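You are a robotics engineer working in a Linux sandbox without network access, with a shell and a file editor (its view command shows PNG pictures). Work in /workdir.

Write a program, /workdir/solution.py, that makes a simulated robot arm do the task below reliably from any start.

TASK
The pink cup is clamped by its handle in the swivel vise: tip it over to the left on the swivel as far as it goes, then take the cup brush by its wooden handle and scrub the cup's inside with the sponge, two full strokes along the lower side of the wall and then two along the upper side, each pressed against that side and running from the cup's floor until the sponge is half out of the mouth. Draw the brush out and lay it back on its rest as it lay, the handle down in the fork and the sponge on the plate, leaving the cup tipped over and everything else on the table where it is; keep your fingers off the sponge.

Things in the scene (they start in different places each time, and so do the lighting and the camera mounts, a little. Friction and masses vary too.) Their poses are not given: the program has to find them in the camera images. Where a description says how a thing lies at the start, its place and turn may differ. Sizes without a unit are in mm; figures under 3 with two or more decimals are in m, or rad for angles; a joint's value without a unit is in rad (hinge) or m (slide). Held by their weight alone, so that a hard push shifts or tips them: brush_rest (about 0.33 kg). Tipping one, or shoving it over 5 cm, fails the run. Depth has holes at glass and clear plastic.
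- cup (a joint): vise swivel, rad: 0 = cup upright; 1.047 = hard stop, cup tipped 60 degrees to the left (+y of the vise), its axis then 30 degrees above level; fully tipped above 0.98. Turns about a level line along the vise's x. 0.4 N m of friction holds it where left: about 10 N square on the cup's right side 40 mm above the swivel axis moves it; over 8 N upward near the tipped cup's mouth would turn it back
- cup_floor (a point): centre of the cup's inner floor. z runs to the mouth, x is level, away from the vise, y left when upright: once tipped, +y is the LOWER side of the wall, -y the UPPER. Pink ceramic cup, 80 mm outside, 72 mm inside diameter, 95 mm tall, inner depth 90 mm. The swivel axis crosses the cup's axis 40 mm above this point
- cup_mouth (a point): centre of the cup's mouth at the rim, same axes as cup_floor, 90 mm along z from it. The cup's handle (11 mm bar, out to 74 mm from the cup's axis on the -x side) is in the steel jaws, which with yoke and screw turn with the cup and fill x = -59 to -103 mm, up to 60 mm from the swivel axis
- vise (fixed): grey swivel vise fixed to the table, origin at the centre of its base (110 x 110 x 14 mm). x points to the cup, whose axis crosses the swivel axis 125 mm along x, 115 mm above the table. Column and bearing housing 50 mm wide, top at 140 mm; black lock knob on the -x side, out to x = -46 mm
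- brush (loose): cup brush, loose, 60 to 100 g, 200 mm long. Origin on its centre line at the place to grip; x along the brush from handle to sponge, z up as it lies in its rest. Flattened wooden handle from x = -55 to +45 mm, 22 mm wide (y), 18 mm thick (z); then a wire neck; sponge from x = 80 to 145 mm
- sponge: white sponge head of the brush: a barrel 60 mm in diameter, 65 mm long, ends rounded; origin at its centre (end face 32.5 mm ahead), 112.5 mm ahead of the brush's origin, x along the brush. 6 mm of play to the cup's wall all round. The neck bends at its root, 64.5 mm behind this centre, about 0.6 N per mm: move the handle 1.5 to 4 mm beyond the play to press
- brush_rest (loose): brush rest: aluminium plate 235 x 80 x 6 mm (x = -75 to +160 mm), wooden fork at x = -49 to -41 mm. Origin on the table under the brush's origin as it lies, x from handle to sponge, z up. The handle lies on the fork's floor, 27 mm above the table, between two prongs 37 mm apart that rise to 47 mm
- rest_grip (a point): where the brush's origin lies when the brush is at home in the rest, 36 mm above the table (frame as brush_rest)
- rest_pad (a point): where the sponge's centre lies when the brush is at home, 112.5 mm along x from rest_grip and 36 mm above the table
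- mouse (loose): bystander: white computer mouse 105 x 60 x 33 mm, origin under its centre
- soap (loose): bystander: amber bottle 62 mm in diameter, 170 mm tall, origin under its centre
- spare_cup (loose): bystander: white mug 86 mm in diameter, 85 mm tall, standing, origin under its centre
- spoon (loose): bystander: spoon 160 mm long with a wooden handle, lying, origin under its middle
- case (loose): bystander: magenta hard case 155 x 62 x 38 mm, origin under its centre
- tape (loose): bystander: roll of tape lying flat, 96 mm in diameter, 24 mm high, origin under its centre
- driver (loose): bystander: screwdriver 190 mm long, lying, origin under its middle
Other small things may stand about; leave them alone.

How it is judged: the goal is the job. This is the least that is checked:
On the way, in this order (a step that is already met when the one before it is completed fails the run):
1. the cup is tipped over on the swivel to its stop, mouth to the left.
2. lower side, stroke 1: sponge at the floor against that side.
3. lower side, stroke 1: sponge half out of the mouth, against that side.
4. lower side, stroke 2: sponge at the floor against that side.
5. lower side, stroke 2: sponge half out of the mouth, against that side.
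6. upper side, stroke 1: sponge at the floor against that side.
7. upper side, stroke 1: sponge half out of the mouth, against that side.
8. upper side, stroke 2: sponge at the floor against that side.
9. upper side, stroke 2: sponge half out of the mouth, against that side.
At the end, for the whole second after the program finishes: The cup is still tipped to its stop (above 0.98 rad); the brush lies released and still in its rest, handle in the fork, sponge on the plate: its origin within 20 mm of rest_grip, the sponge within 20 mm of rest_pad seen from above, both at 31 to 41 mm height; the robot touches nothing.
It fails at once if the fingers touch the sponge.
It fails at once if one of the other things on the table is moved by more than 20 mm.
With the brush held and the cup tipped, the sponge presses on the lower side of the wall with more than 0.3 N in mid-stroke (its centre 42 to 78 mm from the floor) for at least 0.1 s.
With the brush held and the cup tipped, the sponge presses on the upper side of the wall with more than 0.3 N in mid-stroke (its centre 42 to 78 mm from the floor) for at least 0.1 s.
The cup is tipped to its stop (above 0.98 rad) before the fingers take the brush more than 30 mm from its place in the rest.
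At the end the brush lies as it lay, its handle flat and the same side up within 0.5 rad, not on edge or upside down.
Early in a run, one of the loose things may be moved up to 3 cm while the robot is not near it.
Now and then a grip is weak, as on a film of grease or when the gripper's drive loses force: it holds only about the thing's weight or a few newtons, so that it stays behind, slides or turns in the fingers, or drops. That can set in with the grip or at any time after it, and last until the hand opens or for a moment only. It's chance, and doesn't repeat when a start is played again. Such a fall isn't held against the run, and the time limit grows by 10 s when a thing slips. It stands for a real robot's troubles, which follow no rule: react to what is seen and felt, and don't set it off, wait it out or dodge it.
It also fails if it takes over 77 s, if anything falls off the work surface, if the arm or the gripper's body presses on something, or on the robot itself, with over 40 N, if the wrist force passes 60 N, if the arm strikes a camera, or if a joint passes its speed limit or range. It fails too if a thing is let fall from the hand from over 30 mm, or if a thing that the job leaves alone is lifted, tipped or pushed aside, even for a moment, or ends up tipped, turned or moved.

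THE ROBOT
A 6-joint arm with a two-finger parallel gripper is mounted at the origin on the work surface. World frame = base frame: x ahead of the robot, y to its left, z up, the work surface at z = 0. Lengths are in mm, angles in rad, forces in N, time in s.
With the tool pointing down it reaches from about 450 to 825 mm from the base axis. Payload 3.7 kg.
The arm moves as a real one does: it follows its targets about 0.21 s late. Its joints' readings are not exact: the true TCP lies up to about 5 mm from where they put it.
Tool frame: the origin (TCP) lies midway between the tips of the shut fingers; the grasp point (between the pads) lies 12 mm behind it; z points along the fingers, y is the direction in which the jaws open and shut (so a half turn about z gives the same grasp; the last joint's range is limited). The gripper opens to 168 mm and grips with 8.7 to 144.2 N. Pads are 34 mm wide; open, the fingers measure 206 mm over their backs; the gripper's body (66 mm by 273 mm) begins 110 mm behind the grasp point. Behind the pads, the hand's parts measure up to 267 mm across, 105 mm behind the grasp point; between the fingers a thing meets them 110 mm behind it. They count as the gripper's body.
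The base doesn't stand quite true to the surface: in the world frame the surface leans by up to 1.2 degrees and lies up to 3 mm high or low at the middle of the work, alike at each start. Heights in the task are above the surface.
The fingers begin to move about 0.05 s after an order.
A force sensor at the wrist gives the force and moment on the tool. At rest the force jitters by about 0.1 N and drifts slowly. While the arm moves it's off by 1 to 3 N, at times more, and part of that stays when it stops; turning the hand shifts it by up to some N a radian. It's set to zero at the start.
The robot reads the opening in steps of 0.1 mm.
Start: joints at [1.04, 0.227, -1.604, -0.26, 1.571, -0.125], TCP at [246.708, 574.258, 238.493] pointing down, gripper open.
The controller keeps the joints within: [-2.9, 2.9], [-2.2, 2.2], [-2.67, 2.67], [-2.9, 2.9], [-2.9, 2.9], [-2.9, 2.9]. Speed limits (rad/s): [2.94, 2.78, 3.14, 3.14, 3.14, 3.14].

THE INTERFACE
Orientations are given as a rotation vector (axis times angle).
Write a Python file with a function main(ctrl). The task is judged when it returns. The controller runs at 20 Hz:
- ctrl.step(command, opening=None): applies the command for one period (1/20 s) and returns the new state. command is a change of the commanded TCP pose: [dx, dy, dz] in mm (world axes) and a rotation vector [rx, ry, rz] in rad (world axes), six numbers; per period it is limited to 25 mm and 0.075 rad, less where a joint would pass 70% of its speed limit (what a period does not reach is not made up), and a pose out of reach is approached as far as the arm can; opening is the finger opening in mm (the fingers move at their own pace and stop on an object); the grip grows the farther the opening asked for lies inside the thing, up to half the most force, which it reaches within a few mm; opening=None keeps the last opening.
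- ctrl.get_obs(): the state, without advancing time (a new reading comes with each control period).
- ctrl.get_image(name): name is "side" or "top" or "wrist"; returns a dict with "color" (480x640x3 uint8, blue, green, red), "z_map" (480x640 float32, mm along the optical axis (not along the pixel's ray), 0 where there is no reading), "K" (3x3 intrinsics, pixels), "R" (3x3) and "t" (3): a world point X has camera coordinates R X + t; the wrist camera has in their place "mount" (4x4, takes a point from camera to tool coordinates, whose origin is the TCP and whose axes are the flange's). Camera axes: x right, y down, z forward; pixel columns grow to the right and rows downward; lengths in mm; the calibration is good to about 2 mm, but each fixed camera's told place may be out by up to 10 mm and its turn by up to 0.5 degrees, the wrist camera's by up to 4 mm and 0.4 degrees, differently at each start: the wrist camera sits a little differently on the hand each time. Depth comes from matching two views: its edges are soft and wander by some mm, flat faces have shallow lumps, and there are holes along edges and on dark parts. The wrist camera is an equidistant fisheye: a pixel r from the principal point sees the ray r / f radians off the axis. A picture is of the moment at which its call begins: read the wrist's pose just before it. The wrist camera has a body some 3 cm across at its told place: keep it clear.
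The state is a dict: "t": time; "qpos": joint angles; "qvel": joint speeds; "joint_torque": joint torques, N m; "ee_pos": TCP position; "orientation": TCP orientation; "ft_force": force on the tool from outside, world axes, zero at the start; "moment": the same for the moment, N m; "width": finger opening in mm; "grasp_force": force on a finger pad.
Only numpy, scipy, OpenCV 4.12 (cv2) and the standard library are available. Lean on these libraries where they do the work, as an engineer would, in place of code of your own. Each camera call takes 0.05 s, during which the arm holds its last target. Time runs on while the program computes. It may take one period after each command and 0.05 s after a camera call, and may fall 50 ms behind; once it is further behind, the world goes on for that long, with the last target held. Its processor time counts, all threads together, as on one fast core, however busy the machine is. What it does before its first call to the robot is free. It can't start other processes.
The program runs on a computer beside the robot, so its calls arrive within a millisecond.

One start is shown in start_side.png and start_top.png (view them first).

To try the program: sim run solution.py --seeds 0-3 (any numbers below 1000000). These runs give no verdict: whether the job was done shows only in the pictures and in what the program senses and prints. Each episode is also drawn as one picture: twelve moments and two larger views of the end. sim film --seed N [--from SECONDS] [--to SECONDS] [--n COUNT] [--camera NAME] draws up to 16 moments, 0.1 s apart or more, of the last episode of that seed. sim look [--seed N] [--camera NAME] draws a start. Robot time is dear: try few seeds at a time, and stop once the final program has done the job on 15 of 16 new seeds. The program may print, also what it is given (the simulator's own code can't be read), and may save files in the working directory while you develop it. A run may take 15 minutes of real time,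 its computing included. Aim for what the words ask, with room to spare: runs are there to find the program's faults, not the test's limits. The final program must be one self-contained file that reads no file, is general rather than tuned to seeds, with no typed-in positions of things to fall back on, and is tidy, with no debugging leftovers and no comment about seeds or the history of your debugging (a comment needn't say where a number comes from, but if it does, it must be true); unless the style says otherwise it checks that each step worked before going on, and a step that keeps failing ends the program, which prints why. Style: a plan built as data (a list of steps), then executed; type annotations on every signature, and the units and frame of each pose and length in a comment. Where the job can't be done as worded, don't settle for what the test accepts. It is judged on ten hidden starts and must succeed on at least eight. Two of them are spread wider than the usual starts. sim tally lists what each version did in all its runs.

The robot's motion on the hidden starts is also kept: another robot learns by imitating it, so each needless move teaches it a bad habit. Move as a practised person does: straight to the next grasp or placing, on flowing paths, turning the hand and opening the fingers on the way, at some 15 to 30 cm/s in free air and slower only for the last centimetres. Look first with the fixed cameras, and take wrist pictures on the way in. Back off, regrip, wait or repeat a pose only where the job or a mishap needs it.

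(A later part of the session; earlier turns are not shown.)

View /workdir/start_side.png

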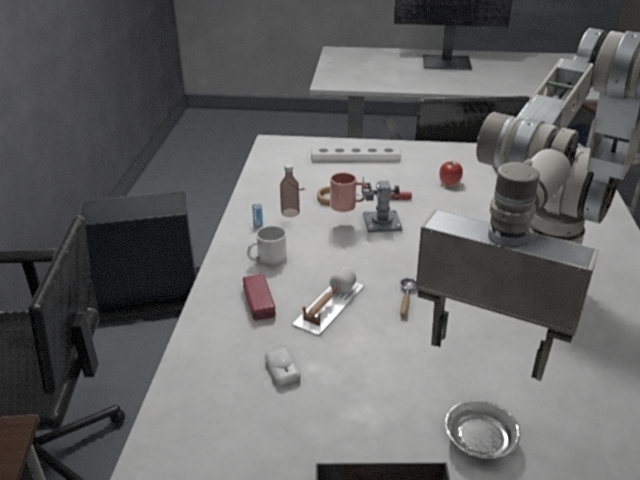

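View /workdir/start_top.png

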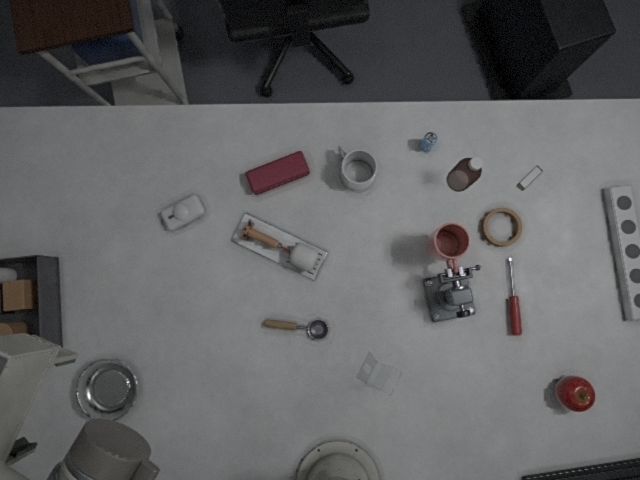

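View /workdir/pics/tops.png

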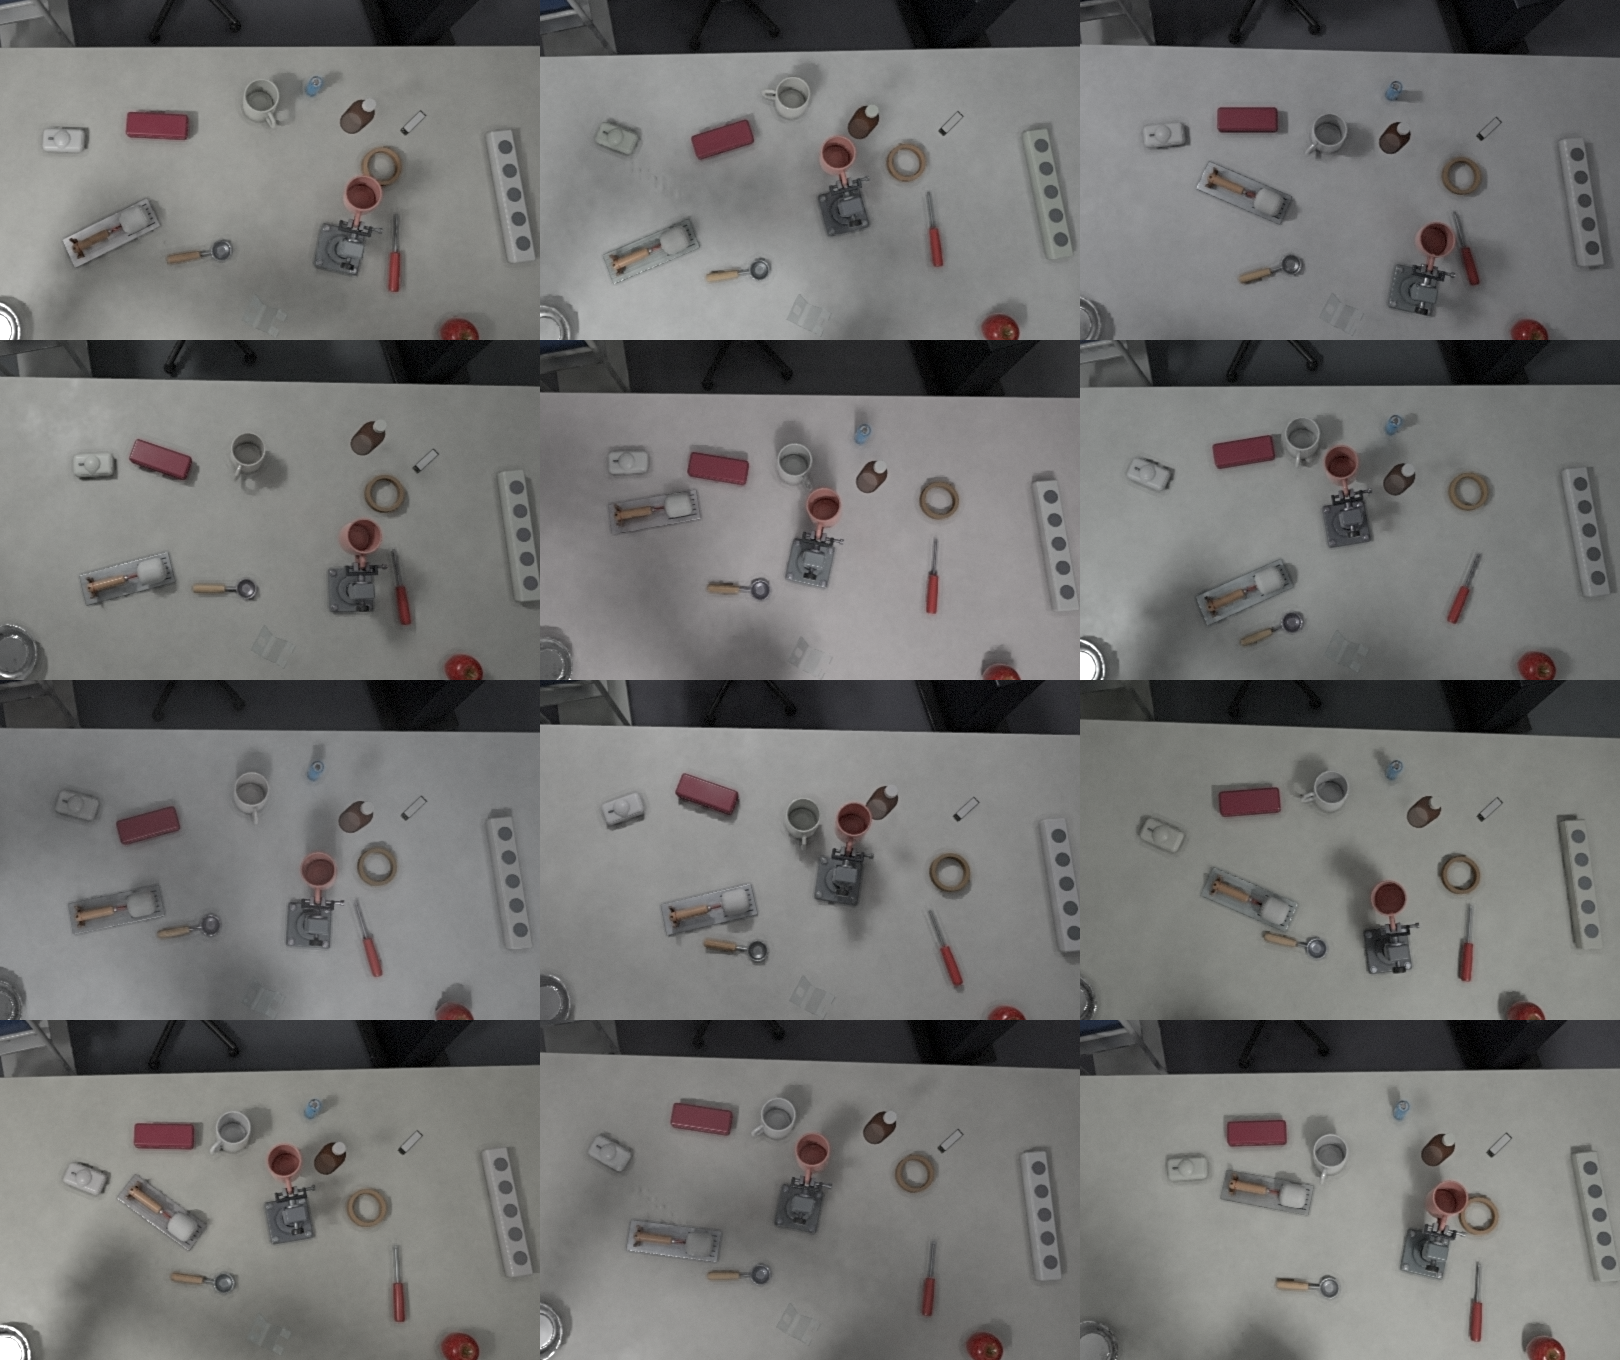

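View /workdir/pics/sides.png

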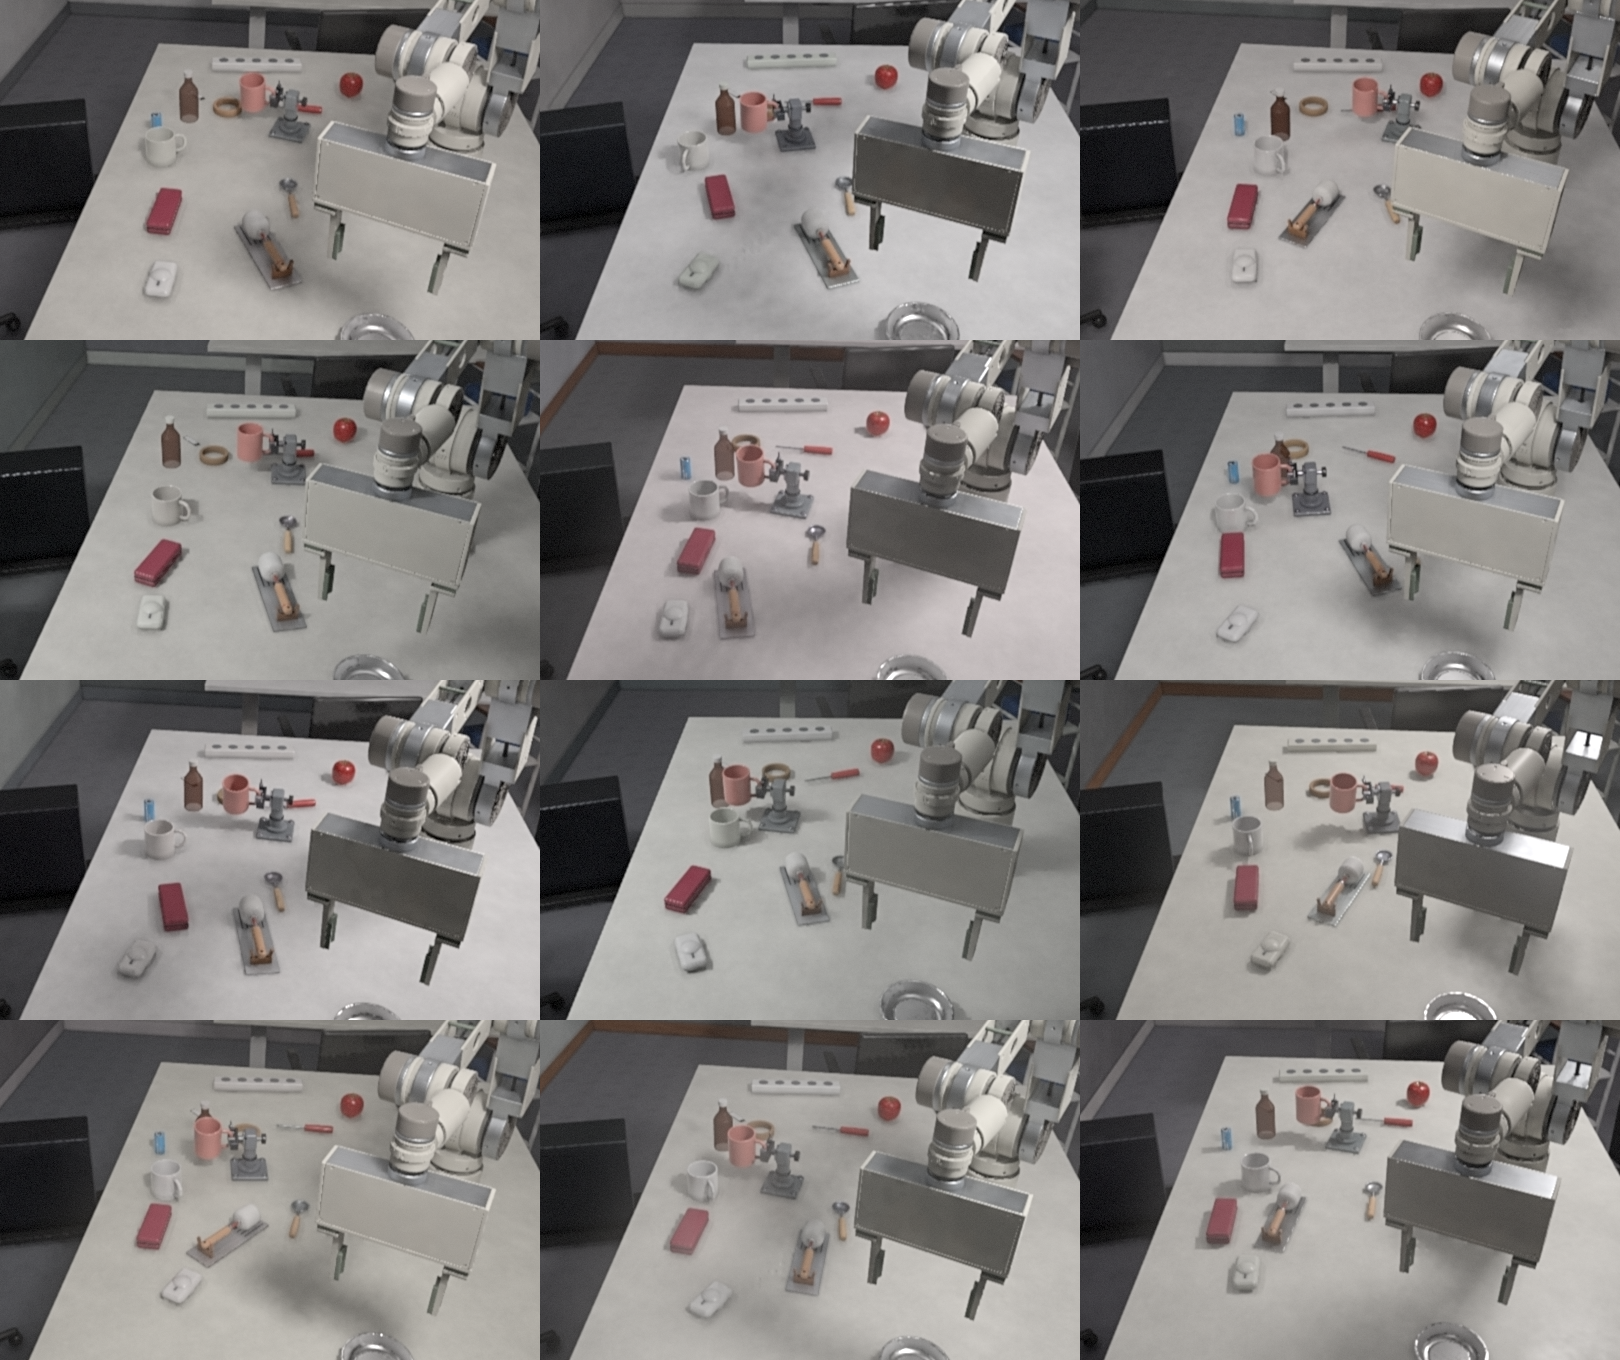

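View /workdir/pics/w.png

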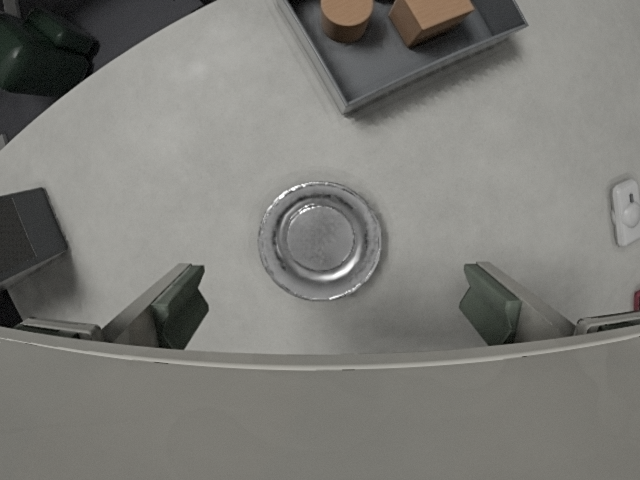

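```bash
cd /workdir; cat > u.py <<'E'
import pickle,cv2,numpy as np
from scipy.spatial.transform import Rotation as Rot
np.set_printoptions(precision=2,suppress=True,linewidth=160)
def load(s): return pickle.load(open(f'data/s{s}.pkl','rb'))
def cloud(im):
    K=np.array(im['K']);v,u=np.mgrid[:480,:640];z=im['z_map']
    x=(u-K[0,2])/K[0,0];y=(v-K[1,2])/K[1,1]
    if 'mount' in im:
        r=np.hypot(x,y);s=np.tan(r)/np.maximum(r,1e-9);P=np.dstack([x*s*z,y*s*z,z]);M=np.array(im['mount']);return P@M[:3,:3].T+M[:3,3]
    P=np.dstack([x*z,y*z,z]);return (P-im['t'])@np.array(im['R'])
def cm(a,lo,hi,mask=None):
    o=cv2.applyColorMap(np.clip((a-lo)/(hi-lo)*255,0,255).astype('u1'),cv2.COLORMAP_TURBO)
    if mask is not None:o[~mask]=0
    return o
def up(a,k): return cv2.resize(a,None,fx=k,fy=k,interpolation=cv2.INTER_NEAREST)
E
python3 -c "
from u import *
d=load(0)
rows=[]
for n,sl in(('top',np.s_[200:350,140:540]),('side',np.s_[150:400,220:420])):
    im=d[n];P=cloud(im);k=4
    a=up(im['color'][sl],k);b=up(cm(P[...,2],-15,180,im['z_map']>0)[sl],k)
    cv2.imwrite(f'pics/{n}z.png',np.vstack([a,b]) if n=='top' else np.hstack([a,b]))
im=d['wrist'];P=cloud(im)
cv2.imwrite('pics/wz.png',np.vstack([up(im['color'][230:400],2),up(cm(P[...,2],-130,30,im['z_map']>0)[230:400],2)]))
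for s in range(12):
  d=load(s)
  for n in('top','side'):
    P=cloud(d[n]).reshape(-1,3);P=P[(P[:,0]>250)&(P[:,0]<800)&(abs(P[:,1])<450)&(abs(P[:,2])<30)&(d[n]['z_map'].ravel()>0)]
    for t in(15,6,3,3):
        A=np.c_[P[:,0]-550,P[:,1],np.ones(len(P))];c=np.linalg.lstsq(A,P[:,2],rcond=None)[0];r=P[:,2]-A@c;sd=r.std();P=P[abs(r)<t]
    print(s,n,np.degrees(c[:2]),c[2].round(1),sd.round(2),end='   ')
  w=d['wrist'];P=cloud(w)[100:330,100:540].reshape(-1,3)@Rot.from_rotvec(d['obs']['orientation']).as_matrix().T+d['obs']['ee_pos'];P=P[abs(P[:,2])<25]
  for t in(15,6,3,2,2):
        A=np.c_[P[:,0]-550,P[:,1],np.ones(len(P))];c=np.linalg.lstsq(A,P[:,2],rcond=None)[0];r=P[:,2]-A@c;sd=r.std();P=P[abs(r)<t]
  print('w',np.degrees(c[:2]),c[2].round(1),sd.round(2))
"
```

View /workdir/pics/topz.png

View /workdir/pics/sidez.png

View /workdir/pics/wz.png

```text
0 top [ 0.24 -0.85] 1.5 1.62   0 side [ 0.12 -0.59] -15.4 1.65   w [-0.08 -0.66] 1.3 0.84
1 top [ 0.15 -0.45] -4.0 1.62   1 side [-0.2  -1.26] -2.6 1.66   w [ 0.11 -0.77] -0.3 0.84
2 top [ 0.52 -0.92] 3.8 1.62   2 side [ 0.9  -0.81] -6.7 1.66   w [ 0.4  -0.77] -0.9 0.84
3 top [ 0.26 -1.24] -0.7 1.63   3 side [ 0.19 -1.51] 12.2 1.67   w [ 0.05 -0.74] 0.6 0.84
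4 top [ 0.22 -0.88] -9.7 1.63   4 side [ 0.46 -0.84] -10.6 1.66   w [ 0.13 -0.77] -3.5 0.85
5 top [ 0.25 -0.92] -7.6 1.62   5 side [ 0.42 -1.01] -4.1 1.67   w [ 0.26 -0.7 ] -4.7 0.84
6 top [ 0.38 -1.33] -0.7 1.62   6 side [ 0.61 -0.9 ] 8.9 1.68   w [ 0.07 -0.79] 0.4 0.84
7 top [ 0.69 -1.  ] -2.4 1.62   7 side [ 0.32 -1.11] -0.6 1.68   w [ 0.23 -0.95] 0.2 0.84
8 top [ 0.35 -0.98] -2.4 1.63   8 side [ 0.14 -1.17] 2.9 1.67   w [ 0.4  -0.85] 1.1 0.84
9 top [ 0.41 -1.02] -0.2 1.63   9 side [ 0.4  -0.73] -20.4 1.66   w [ 0.41 -0.52] -0.0 0.84
10 top [ 0.18 -0.57] 1.4 1.62   10 side [-0.06 -0.7 ] -7.3 1.67   w [ 0.07 -0.63] -4.5 0.84
11 top [ 0.02 -1.02] -3.3 1.63   11 side [ 0.3  -1.02] 5.6 1.68   w [ 0.51 -0.9 ] 1.0 0.84
```

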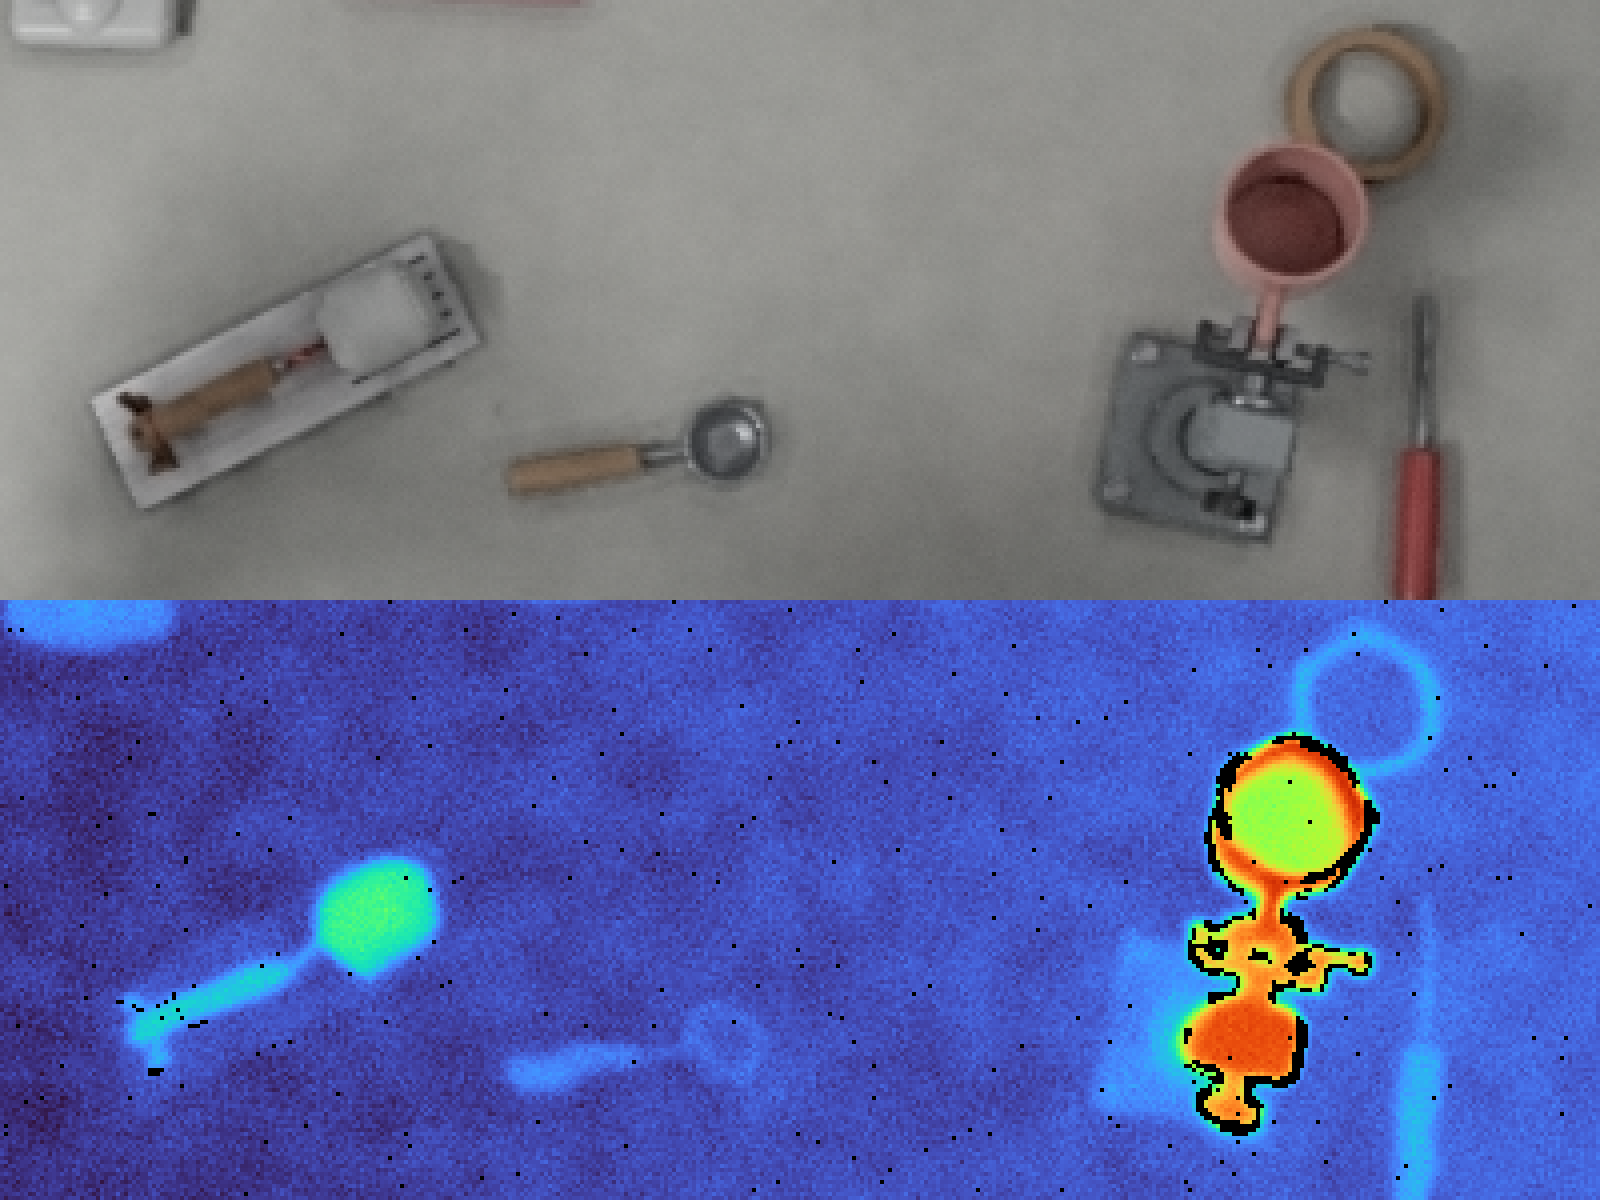

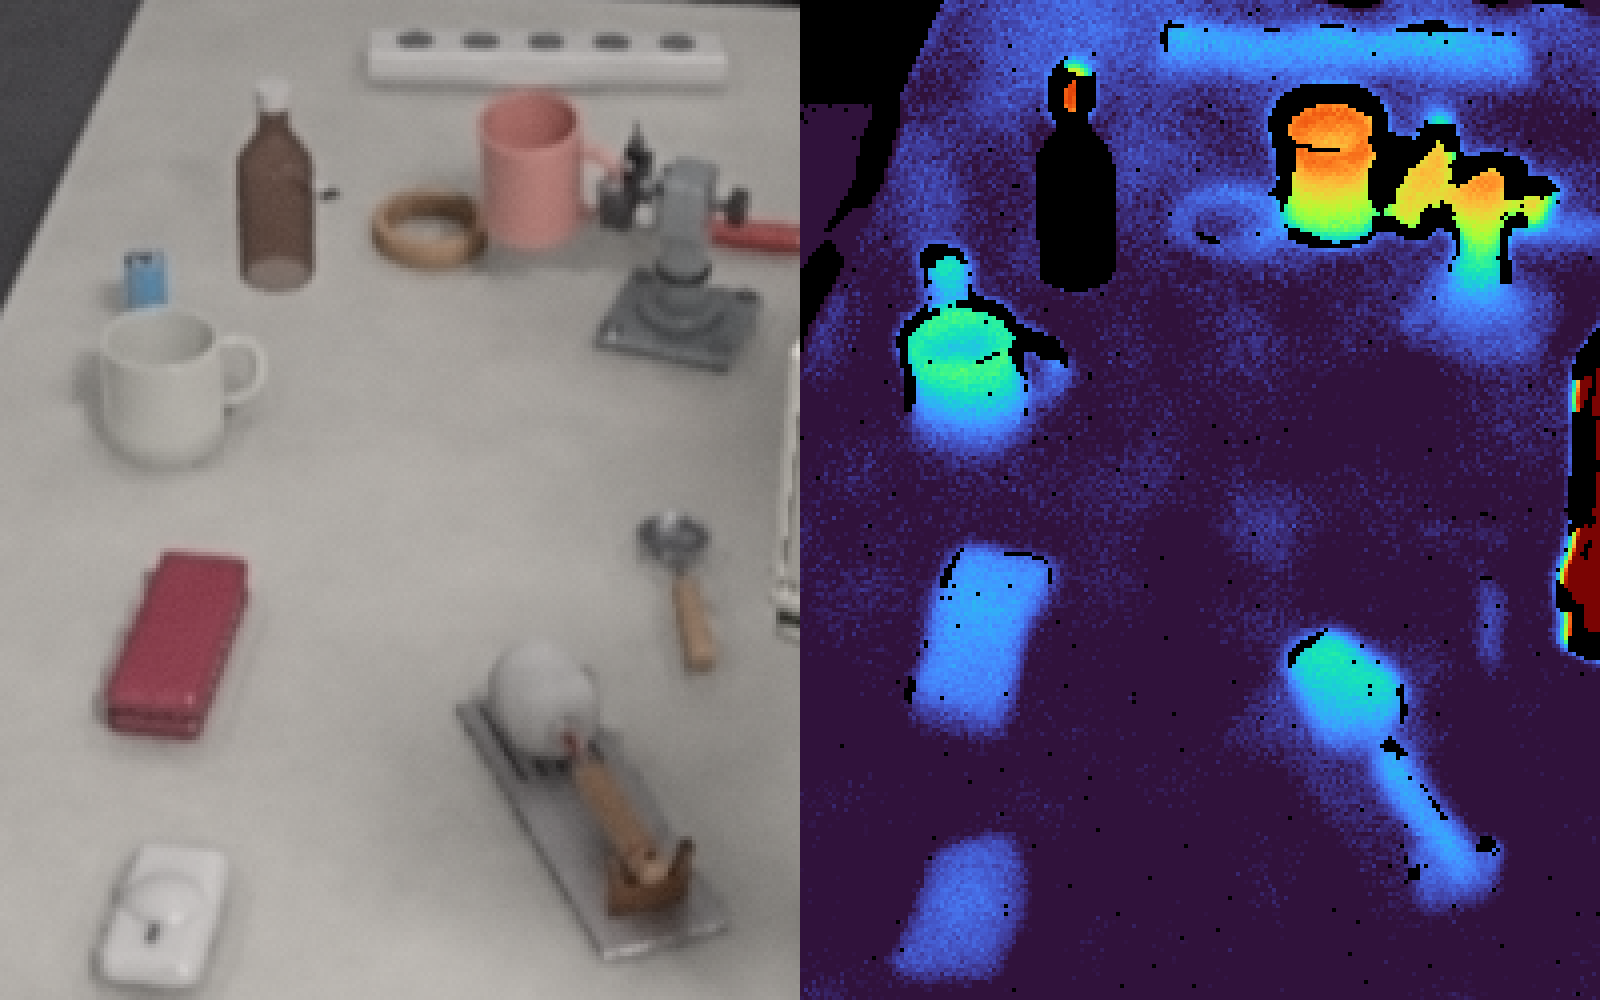

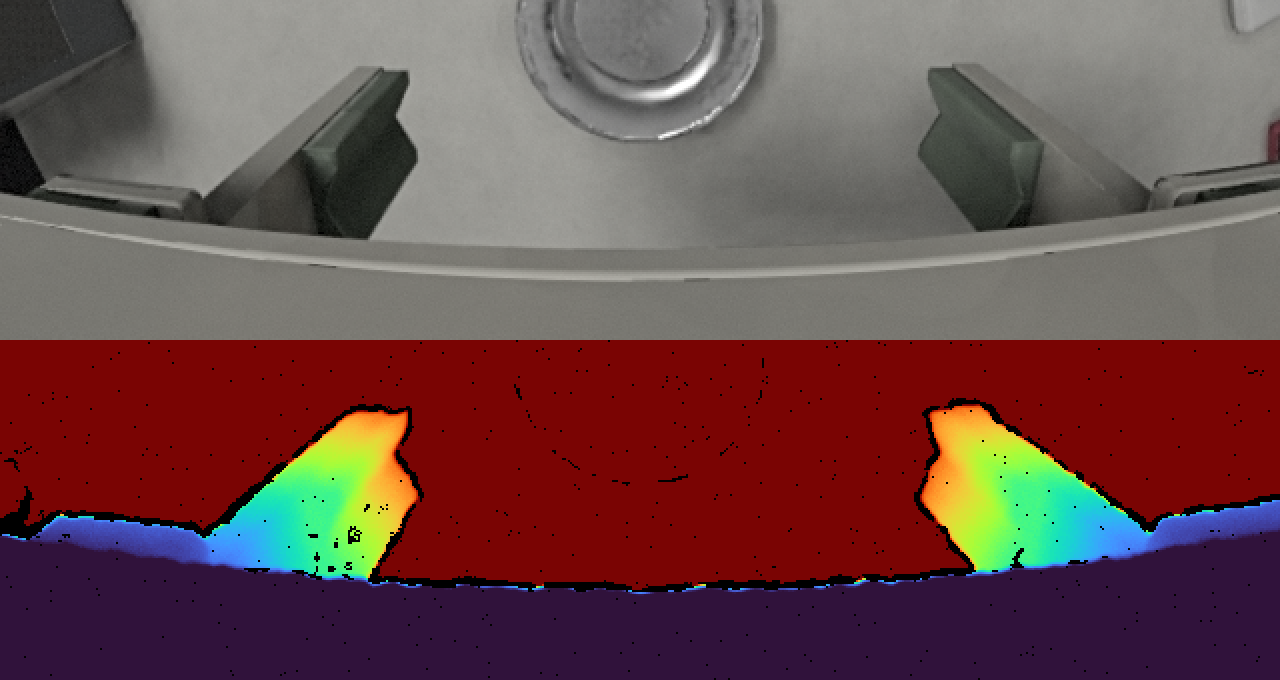

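```bash
cd /workdir; cat > t1.py <<'E'
from u import *
rows=[]
for s in range(12):
    im=load(s)['top'];P=cloud(im);ok=im['z_map']>0
    Q=P[ok];Q=Q[(Q[:,0]>250)&(Q[:,0]<800)&(abs(Q[:,1])<450)&(abs(Q[:,2])<30)]
    for t in(15,6,3,3):
        A=np.c_[Q[:,:2],np.ones(len(Q))];c=np.linalg.lstsq(A,Q[:,2],rcond=None)[0];Q=Q[abs(Q[:,2]-A@c)<t]
    h=P[...,2]-P[...,:2]@c[:2]-c[2]
    w=np.median(im['color'][ok&(abs(h)<3)],0)
    col=np.clip(im['color']*(w.mean()/w),0,255).astype('u1')
    hsv=cv2.cvtColor(cv2.GaussianBlur(col,(3,3),0),cv2.COLOR_BGR2HSV);H=(hsv[...,0].astype(int)+90)%180-90;S=hsv[...,1]
    reg=ok&(P[...,0]>300)&(P[...,0]<900)&(abs(P[...,1])<450)
    cup=reg&(h>120)&(S>50)&(abs(H)<8)
    cc=np.median(P[cup],0)
    wood=reg&(h>36)&(h<52)&(S>60)&(H>7)&(H<25)
    cap=reg&(h>150)&(S<40)&(np.linalg.norm(P[...,:2]-cc[:2],axis=2)>50)&(P[...,0]>cc[0]-40)
    print(s,w,'cup',cc,np.percentile(H[cup],[5,50,95]),np.percentile(S[cup],[5,50,95]),'wood',np.median(P[wood],0),np.percentile(H[wood],[5,50,95]),np.percentile(S[wood],[5,50,95]),'cap',np.median(P[cap],0)-cc if cap.any() else None)
    o=col//2;o[(S>50)&(abs(H)<7)]=(255,0,255);o[(S>60)&(H>=7)&(H<25)]=(0,255,255);rows.append(o[60:400,100:640])
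cv2.imwrite('pics/a.png',np.vstack([np.hstack(rows[i*3:i*3+3]) for i in range(4)]))
E
python3 t1.py
```

View /workdir/pics/a.png

```text
0 [135. 139. 139.] cup [ 544.3  -308.62  141.44] [0. 1. 2.] [53. 70. 90.] wood [449.95 318.42  38.6 ] [10. 12. 13.] [68.  82.  93.9] cap [198.28 -18.13  31.08]
1 [141. 142. 140.] cup [ 622.47 -165.07  131.91] [1.9 2.  3. ] [54. 71. 93.] wood [398.97 343.76  35.77] [12. 13. 13.] [65.1 77.  84. ] cap [100.11 -66.74  31.57]
2 [124. 123. 122.] cup [ 440.77 -312.5   141.57] [2. 3. 3.] [ 55.   75.  118.8] wood [583.67 189.85  41.98] [12. 13. 14.] [67.45 84.   89.  ] cap [261.27  89.71  34.23]
3 [124. 128. 127.] cup [ 521.2  -308.72  142.92] [-1.  1.  2.] [ 53.   74.5 117. ] wood [403.53 314.81  34.91] [ 9. 11. 12.] [62.9 75.  87.1] cap [258.62 -19.84  29.36]
4 [140. 139. 142.] cup [ 616.3  -115.54  128.29] [2. 3. 4.] [ 52.   69.  101.2] wood [608.5  357.18  27.74] [11. 13. 14.] [70.6 82.  91.4] cap [  81.01 -129.33   33.36]
5 [122. 124. 122.] cup [710.12 -91.86 131.45] [0. 2. 2.] [ 53.  76. 117.] wood [387.27 201.54  30.55] [10. 12. 13.] [65.95 83.   97.  ] cap [ -34.09 -141.2    33.24]
6 [131. 130. 129.] cup [ 563.65 -217.72  136.12] [2. 3. 4.] [54. 66. 73.] wood [458.88 312.84  34.14] [12. 13. 14.] [66. 77. 82.] cap [ 134.88 -106.     37.76]
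7 [130. 131. 131.] cup [ 677.78 -180.47  142.83] [0. 1. 2.] [ 54.  77. 124.] wood [451.21 201.85  36.86] [10.   12.   12.85] [63.  77.5 87. ] cap [ 54.28 -77.6   27.53]
8 [124. 129. 128.] cup [ 438.82 -211.93  137.7 ] [-2.  0.  1.] [52. 58. 71.] wood [506.13 167.65  36.14] [11. 12. 12.] [66. 83. 89.] cap [273.46 -91.64  34.2 ]
9 [128. 133. 134.] cup [ 694.24 -142.71  138.64] [0. 1. 2.] [ 52.  67. 108.] wood [610.75 200.83  36.48] [10. 11. 12.] [61. 70. 75.] cap [  -0.77 -113.17   34.58]
10 [120. 122. 123.] cup [ 684.67 -112.88  138.57] [0. 1. 2.] [ 53.    70.5  101.55] wood [465.45 268.29  40.86] [10. 12. 13.] [61. 66. 70.] cap [  63.8  -173.03   33.27]
11 [142. 146. 146.] cup [ 557.92 -306.42  140.21] [1. 2. 3.] [ 53.  74. 133.] wood [616.58 161.14  35.2 ] [10. 12. 13.] [65.2 81.  89. ] cap [144.26  -4.5   29.66]
```

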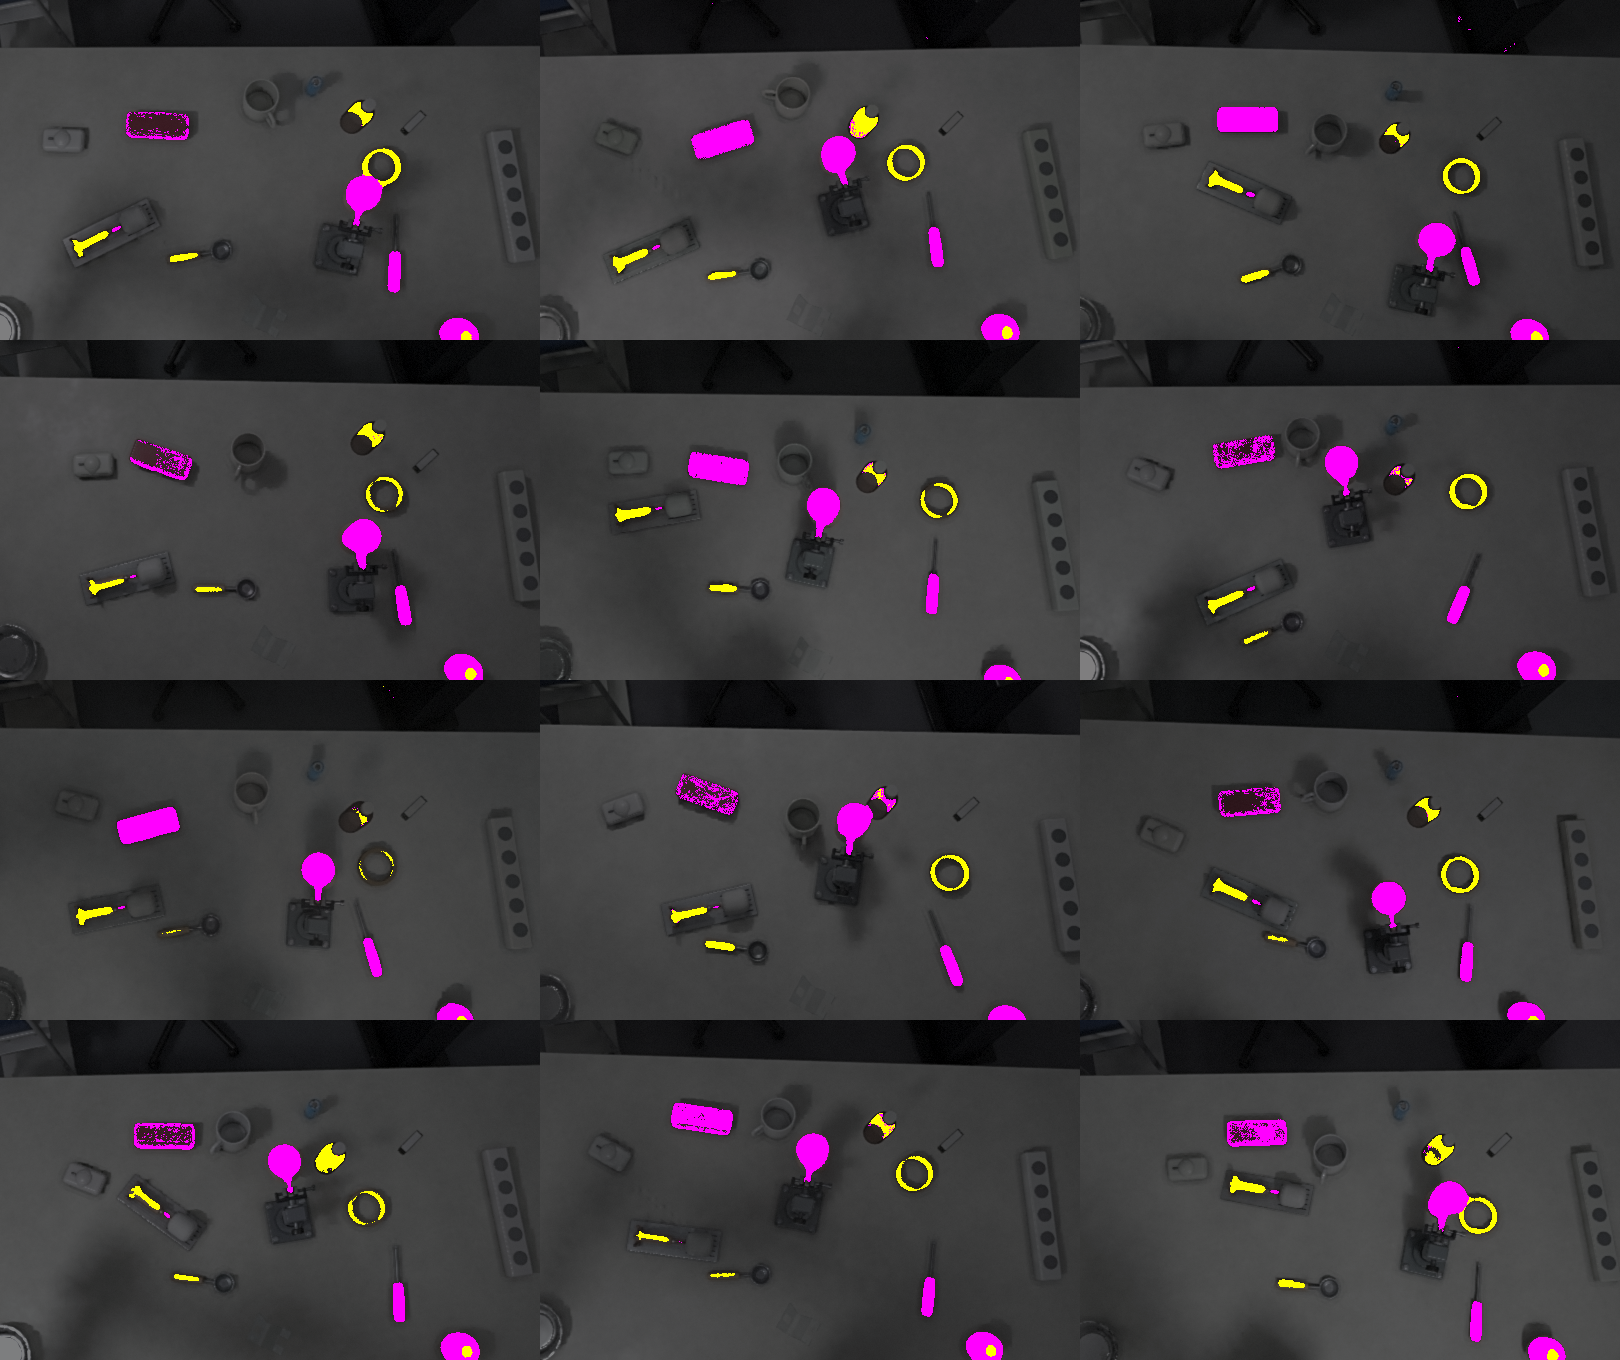

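```bash
cd /workdir; cat > rec.py <<'E'

# ---- development recorder ----
import pickle as _pk, time as _tm, traceback as _tb
class _Rec:
    def __init__(s,c): s.c=c; s.log=[]; s.imgs=[]
    def step(s,cmd,opening=None):
        o=s.c.step(cmd,opening); s.log.append((np.array(cmd),opening,o)); return o
    def get_obs(s): return s.c.get_obs()
    def get_image(s,n):
        o=s.c.get_obs(); im=s.c.get_image(n); s.imgs.append((n,o,im)); return im
_main=main
def main(ctrl):
    r=_Rec(ctrl)
    try: _main(r)
    except Exception: print(_tb.format_exc())
    _pk.dump((r.log,r.imgs),open('/workdir/data/last%.3f.pkl'%_tm.time(),'wb'))
E
cat > drun.sh <<'E'
#!/bin/bash
# drun.sh prog tag seeds...
p=$1; tag=$2; shift; shift
cat $p $EXTRA rec.py > dev.py
for s in "$@"; do sim run dev.py --seeds $s; mv data/last*.pkl data/${tag}_$s.pkl; done
E
chmod +x drun.sh
cat > ex1.py <<'E'
import numpy as np, cv2
from scipy.spatial.transform import Rotation as Rot
DT=.05
FLIP=np.diag([1.,-1,-1])
def rot(p): return Rot.from_euler('ZYX',p[3:]).as_matrix()@FLIP
class Arm:
    def __init__(s,c):
        s.c=c;s.obs=c.get_obs()
        s.cmd=np.r_[s.obs['ee_pos'],Rot.from_matrix(Rot.from_rotvec(s.obs['orientation']).as_matrix()@FLIP).as_euler('ZYX')]
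        s.goal=s.cmd.copy();s.q=np.zeros((0,6));s.op=None
    def tick(s):
        d=s.q[0] if len(s.q) else np.zeros(6);s.q=s.q[1:]
        n=s.cmd+d
        s.obs=s.c.step(np.r_[d[:3],Rot.from_matrix(rot(n)@rot(s.cmd).T).as_rotvec()],s.op);s.cmd=n
    def move(s,t,v,ramp=10):
        d=t-s.goal;s.goal=np.array(t,float)
        n=max(1,int(np.ceil(max(np.linalg.norm(d[:3])/v,np.linalg.norm(d[3:])/1.0)/DT)))
        w=np.convolve(np.ones(n)/n,np.ones(ramp)/ramp)
        q=np.zeros((max(len(w),len(s.q)),6));q[:len(s.q)]=s.q;q[:len(w)]+=np.outer(w,d);s.q=q
        for _ in range(n):s.tick()
    def settle(s,k=6):
        for _ in range(len(s.q)+k):s.tick()
def main(c):
    im=c.get_image('top');K=np.array(im['K']);v,u=np.mgrid[:480,:640];z=im['z_map']
    P=(np.dstack([(u-K[0,2])/K[0,0]*z,(v-K[1,2])/K[1,1]*z,z])-im['t'])@np.array(im['R'])
    hsv=cv2.cvtColor(cv2.GaussianBlur(im['color'],(3,3),0),cv2.COLOR_BGR2HSV);H=(hsv[...,0].astype(int)+90)%180-90;S=hsv[...,1];h=P[...,2]
    reg=(z>0)&(P[...,0]>300)&(P[...,0]<900)&(abs(P[...,1])<450)
    cup=np.median(P[reg&(h>120)&(S>50)&(abs(H)<8)],0);W=P[reg&(h>30)&(h<52)&(S>60)&(H>7)&(H<25)&(P[...,1]>50)];wood=np.median(W,0)
    ax=np.linalg.svd(W[:,:2]-wood[:2])[2][0];ax*=-np.sign(ax[1]);yaw=np.arctan2(ax[1],ax[0])
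    a=Arm(c);a.op=0
    a.move(np.r_[cup[0],cup[1]+40,250,-np.pi/2,0,0],280);c.get_image('wrist')
    a.move(np.r_[cup[0],cup[1]-60,225,-np.pi/2,0,0],200);c.get_image('wrist');a.settle();c.get_image('wrist');c.get_image('top')
    a.op=50
    a.move(np.r_[wood[:2],170,yaw,0,0],280);c.get_image('wrist')
    a.move(np.r_[wood[:2],90,yaw,0,0],200);c.get_image('wrist');a.settle();c.get_image('wrist')
E
./drun.sh ex1.py e1 5 7 2; python3 -c "
from u import *
rows=[]
for s in (5,7):
    log,ims=pickle.load(open(f'data/e1_{s}.pkl','rb'))
    w=[i for i in ims if i[0]=='wrist']
    rows.append(np.hstack([w[k][2]['color'][:380] for k in (1,2,4)]))
    rows.append(np.hstack([cm((cloud(w[k][2])@Rot.from_rotvec(w[k][1]['orientation']).as_matrix().T+w[k][1]['ee_pos'])[...,2],-10,180 if k<3 else 80,w[k][2]['z_map']>0)[:380] for k in (1,2,4)]))
cv2.imwrite('pics/a.png',np.vstack(rows))
"
```

View /workdir/pics/a.png

```text
seed 5: ran (8.55 s)
  peaks (forces smoothed over 0.04 s; joint_speed as a share of its limit): {'wrist_N': 1.73, 'joint_speed': 0.24}
seed 5 drawn, picture: /workdir/pics/film_15_5.png
1 run
seed 7: ran (8.95 s)
  peaks (forces smoothed over 0.04 s; joint_speed as a share of its limit): {'wrist_N': 1.76, 'joint_speed': 0.23}
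seed 7 drawn, picture: /workdir/pics/film_16_7.png
1 run
seed 2: ran (9.45 s)
  peaks (forces smoothed over 0.04 s; joint_speed as a share of its limit): {'wrist_N': 1.81, 'joint_speed': 0.26}
seed 2 drawn, picture: /workdir/pics/film_17_2.png
1 run
```

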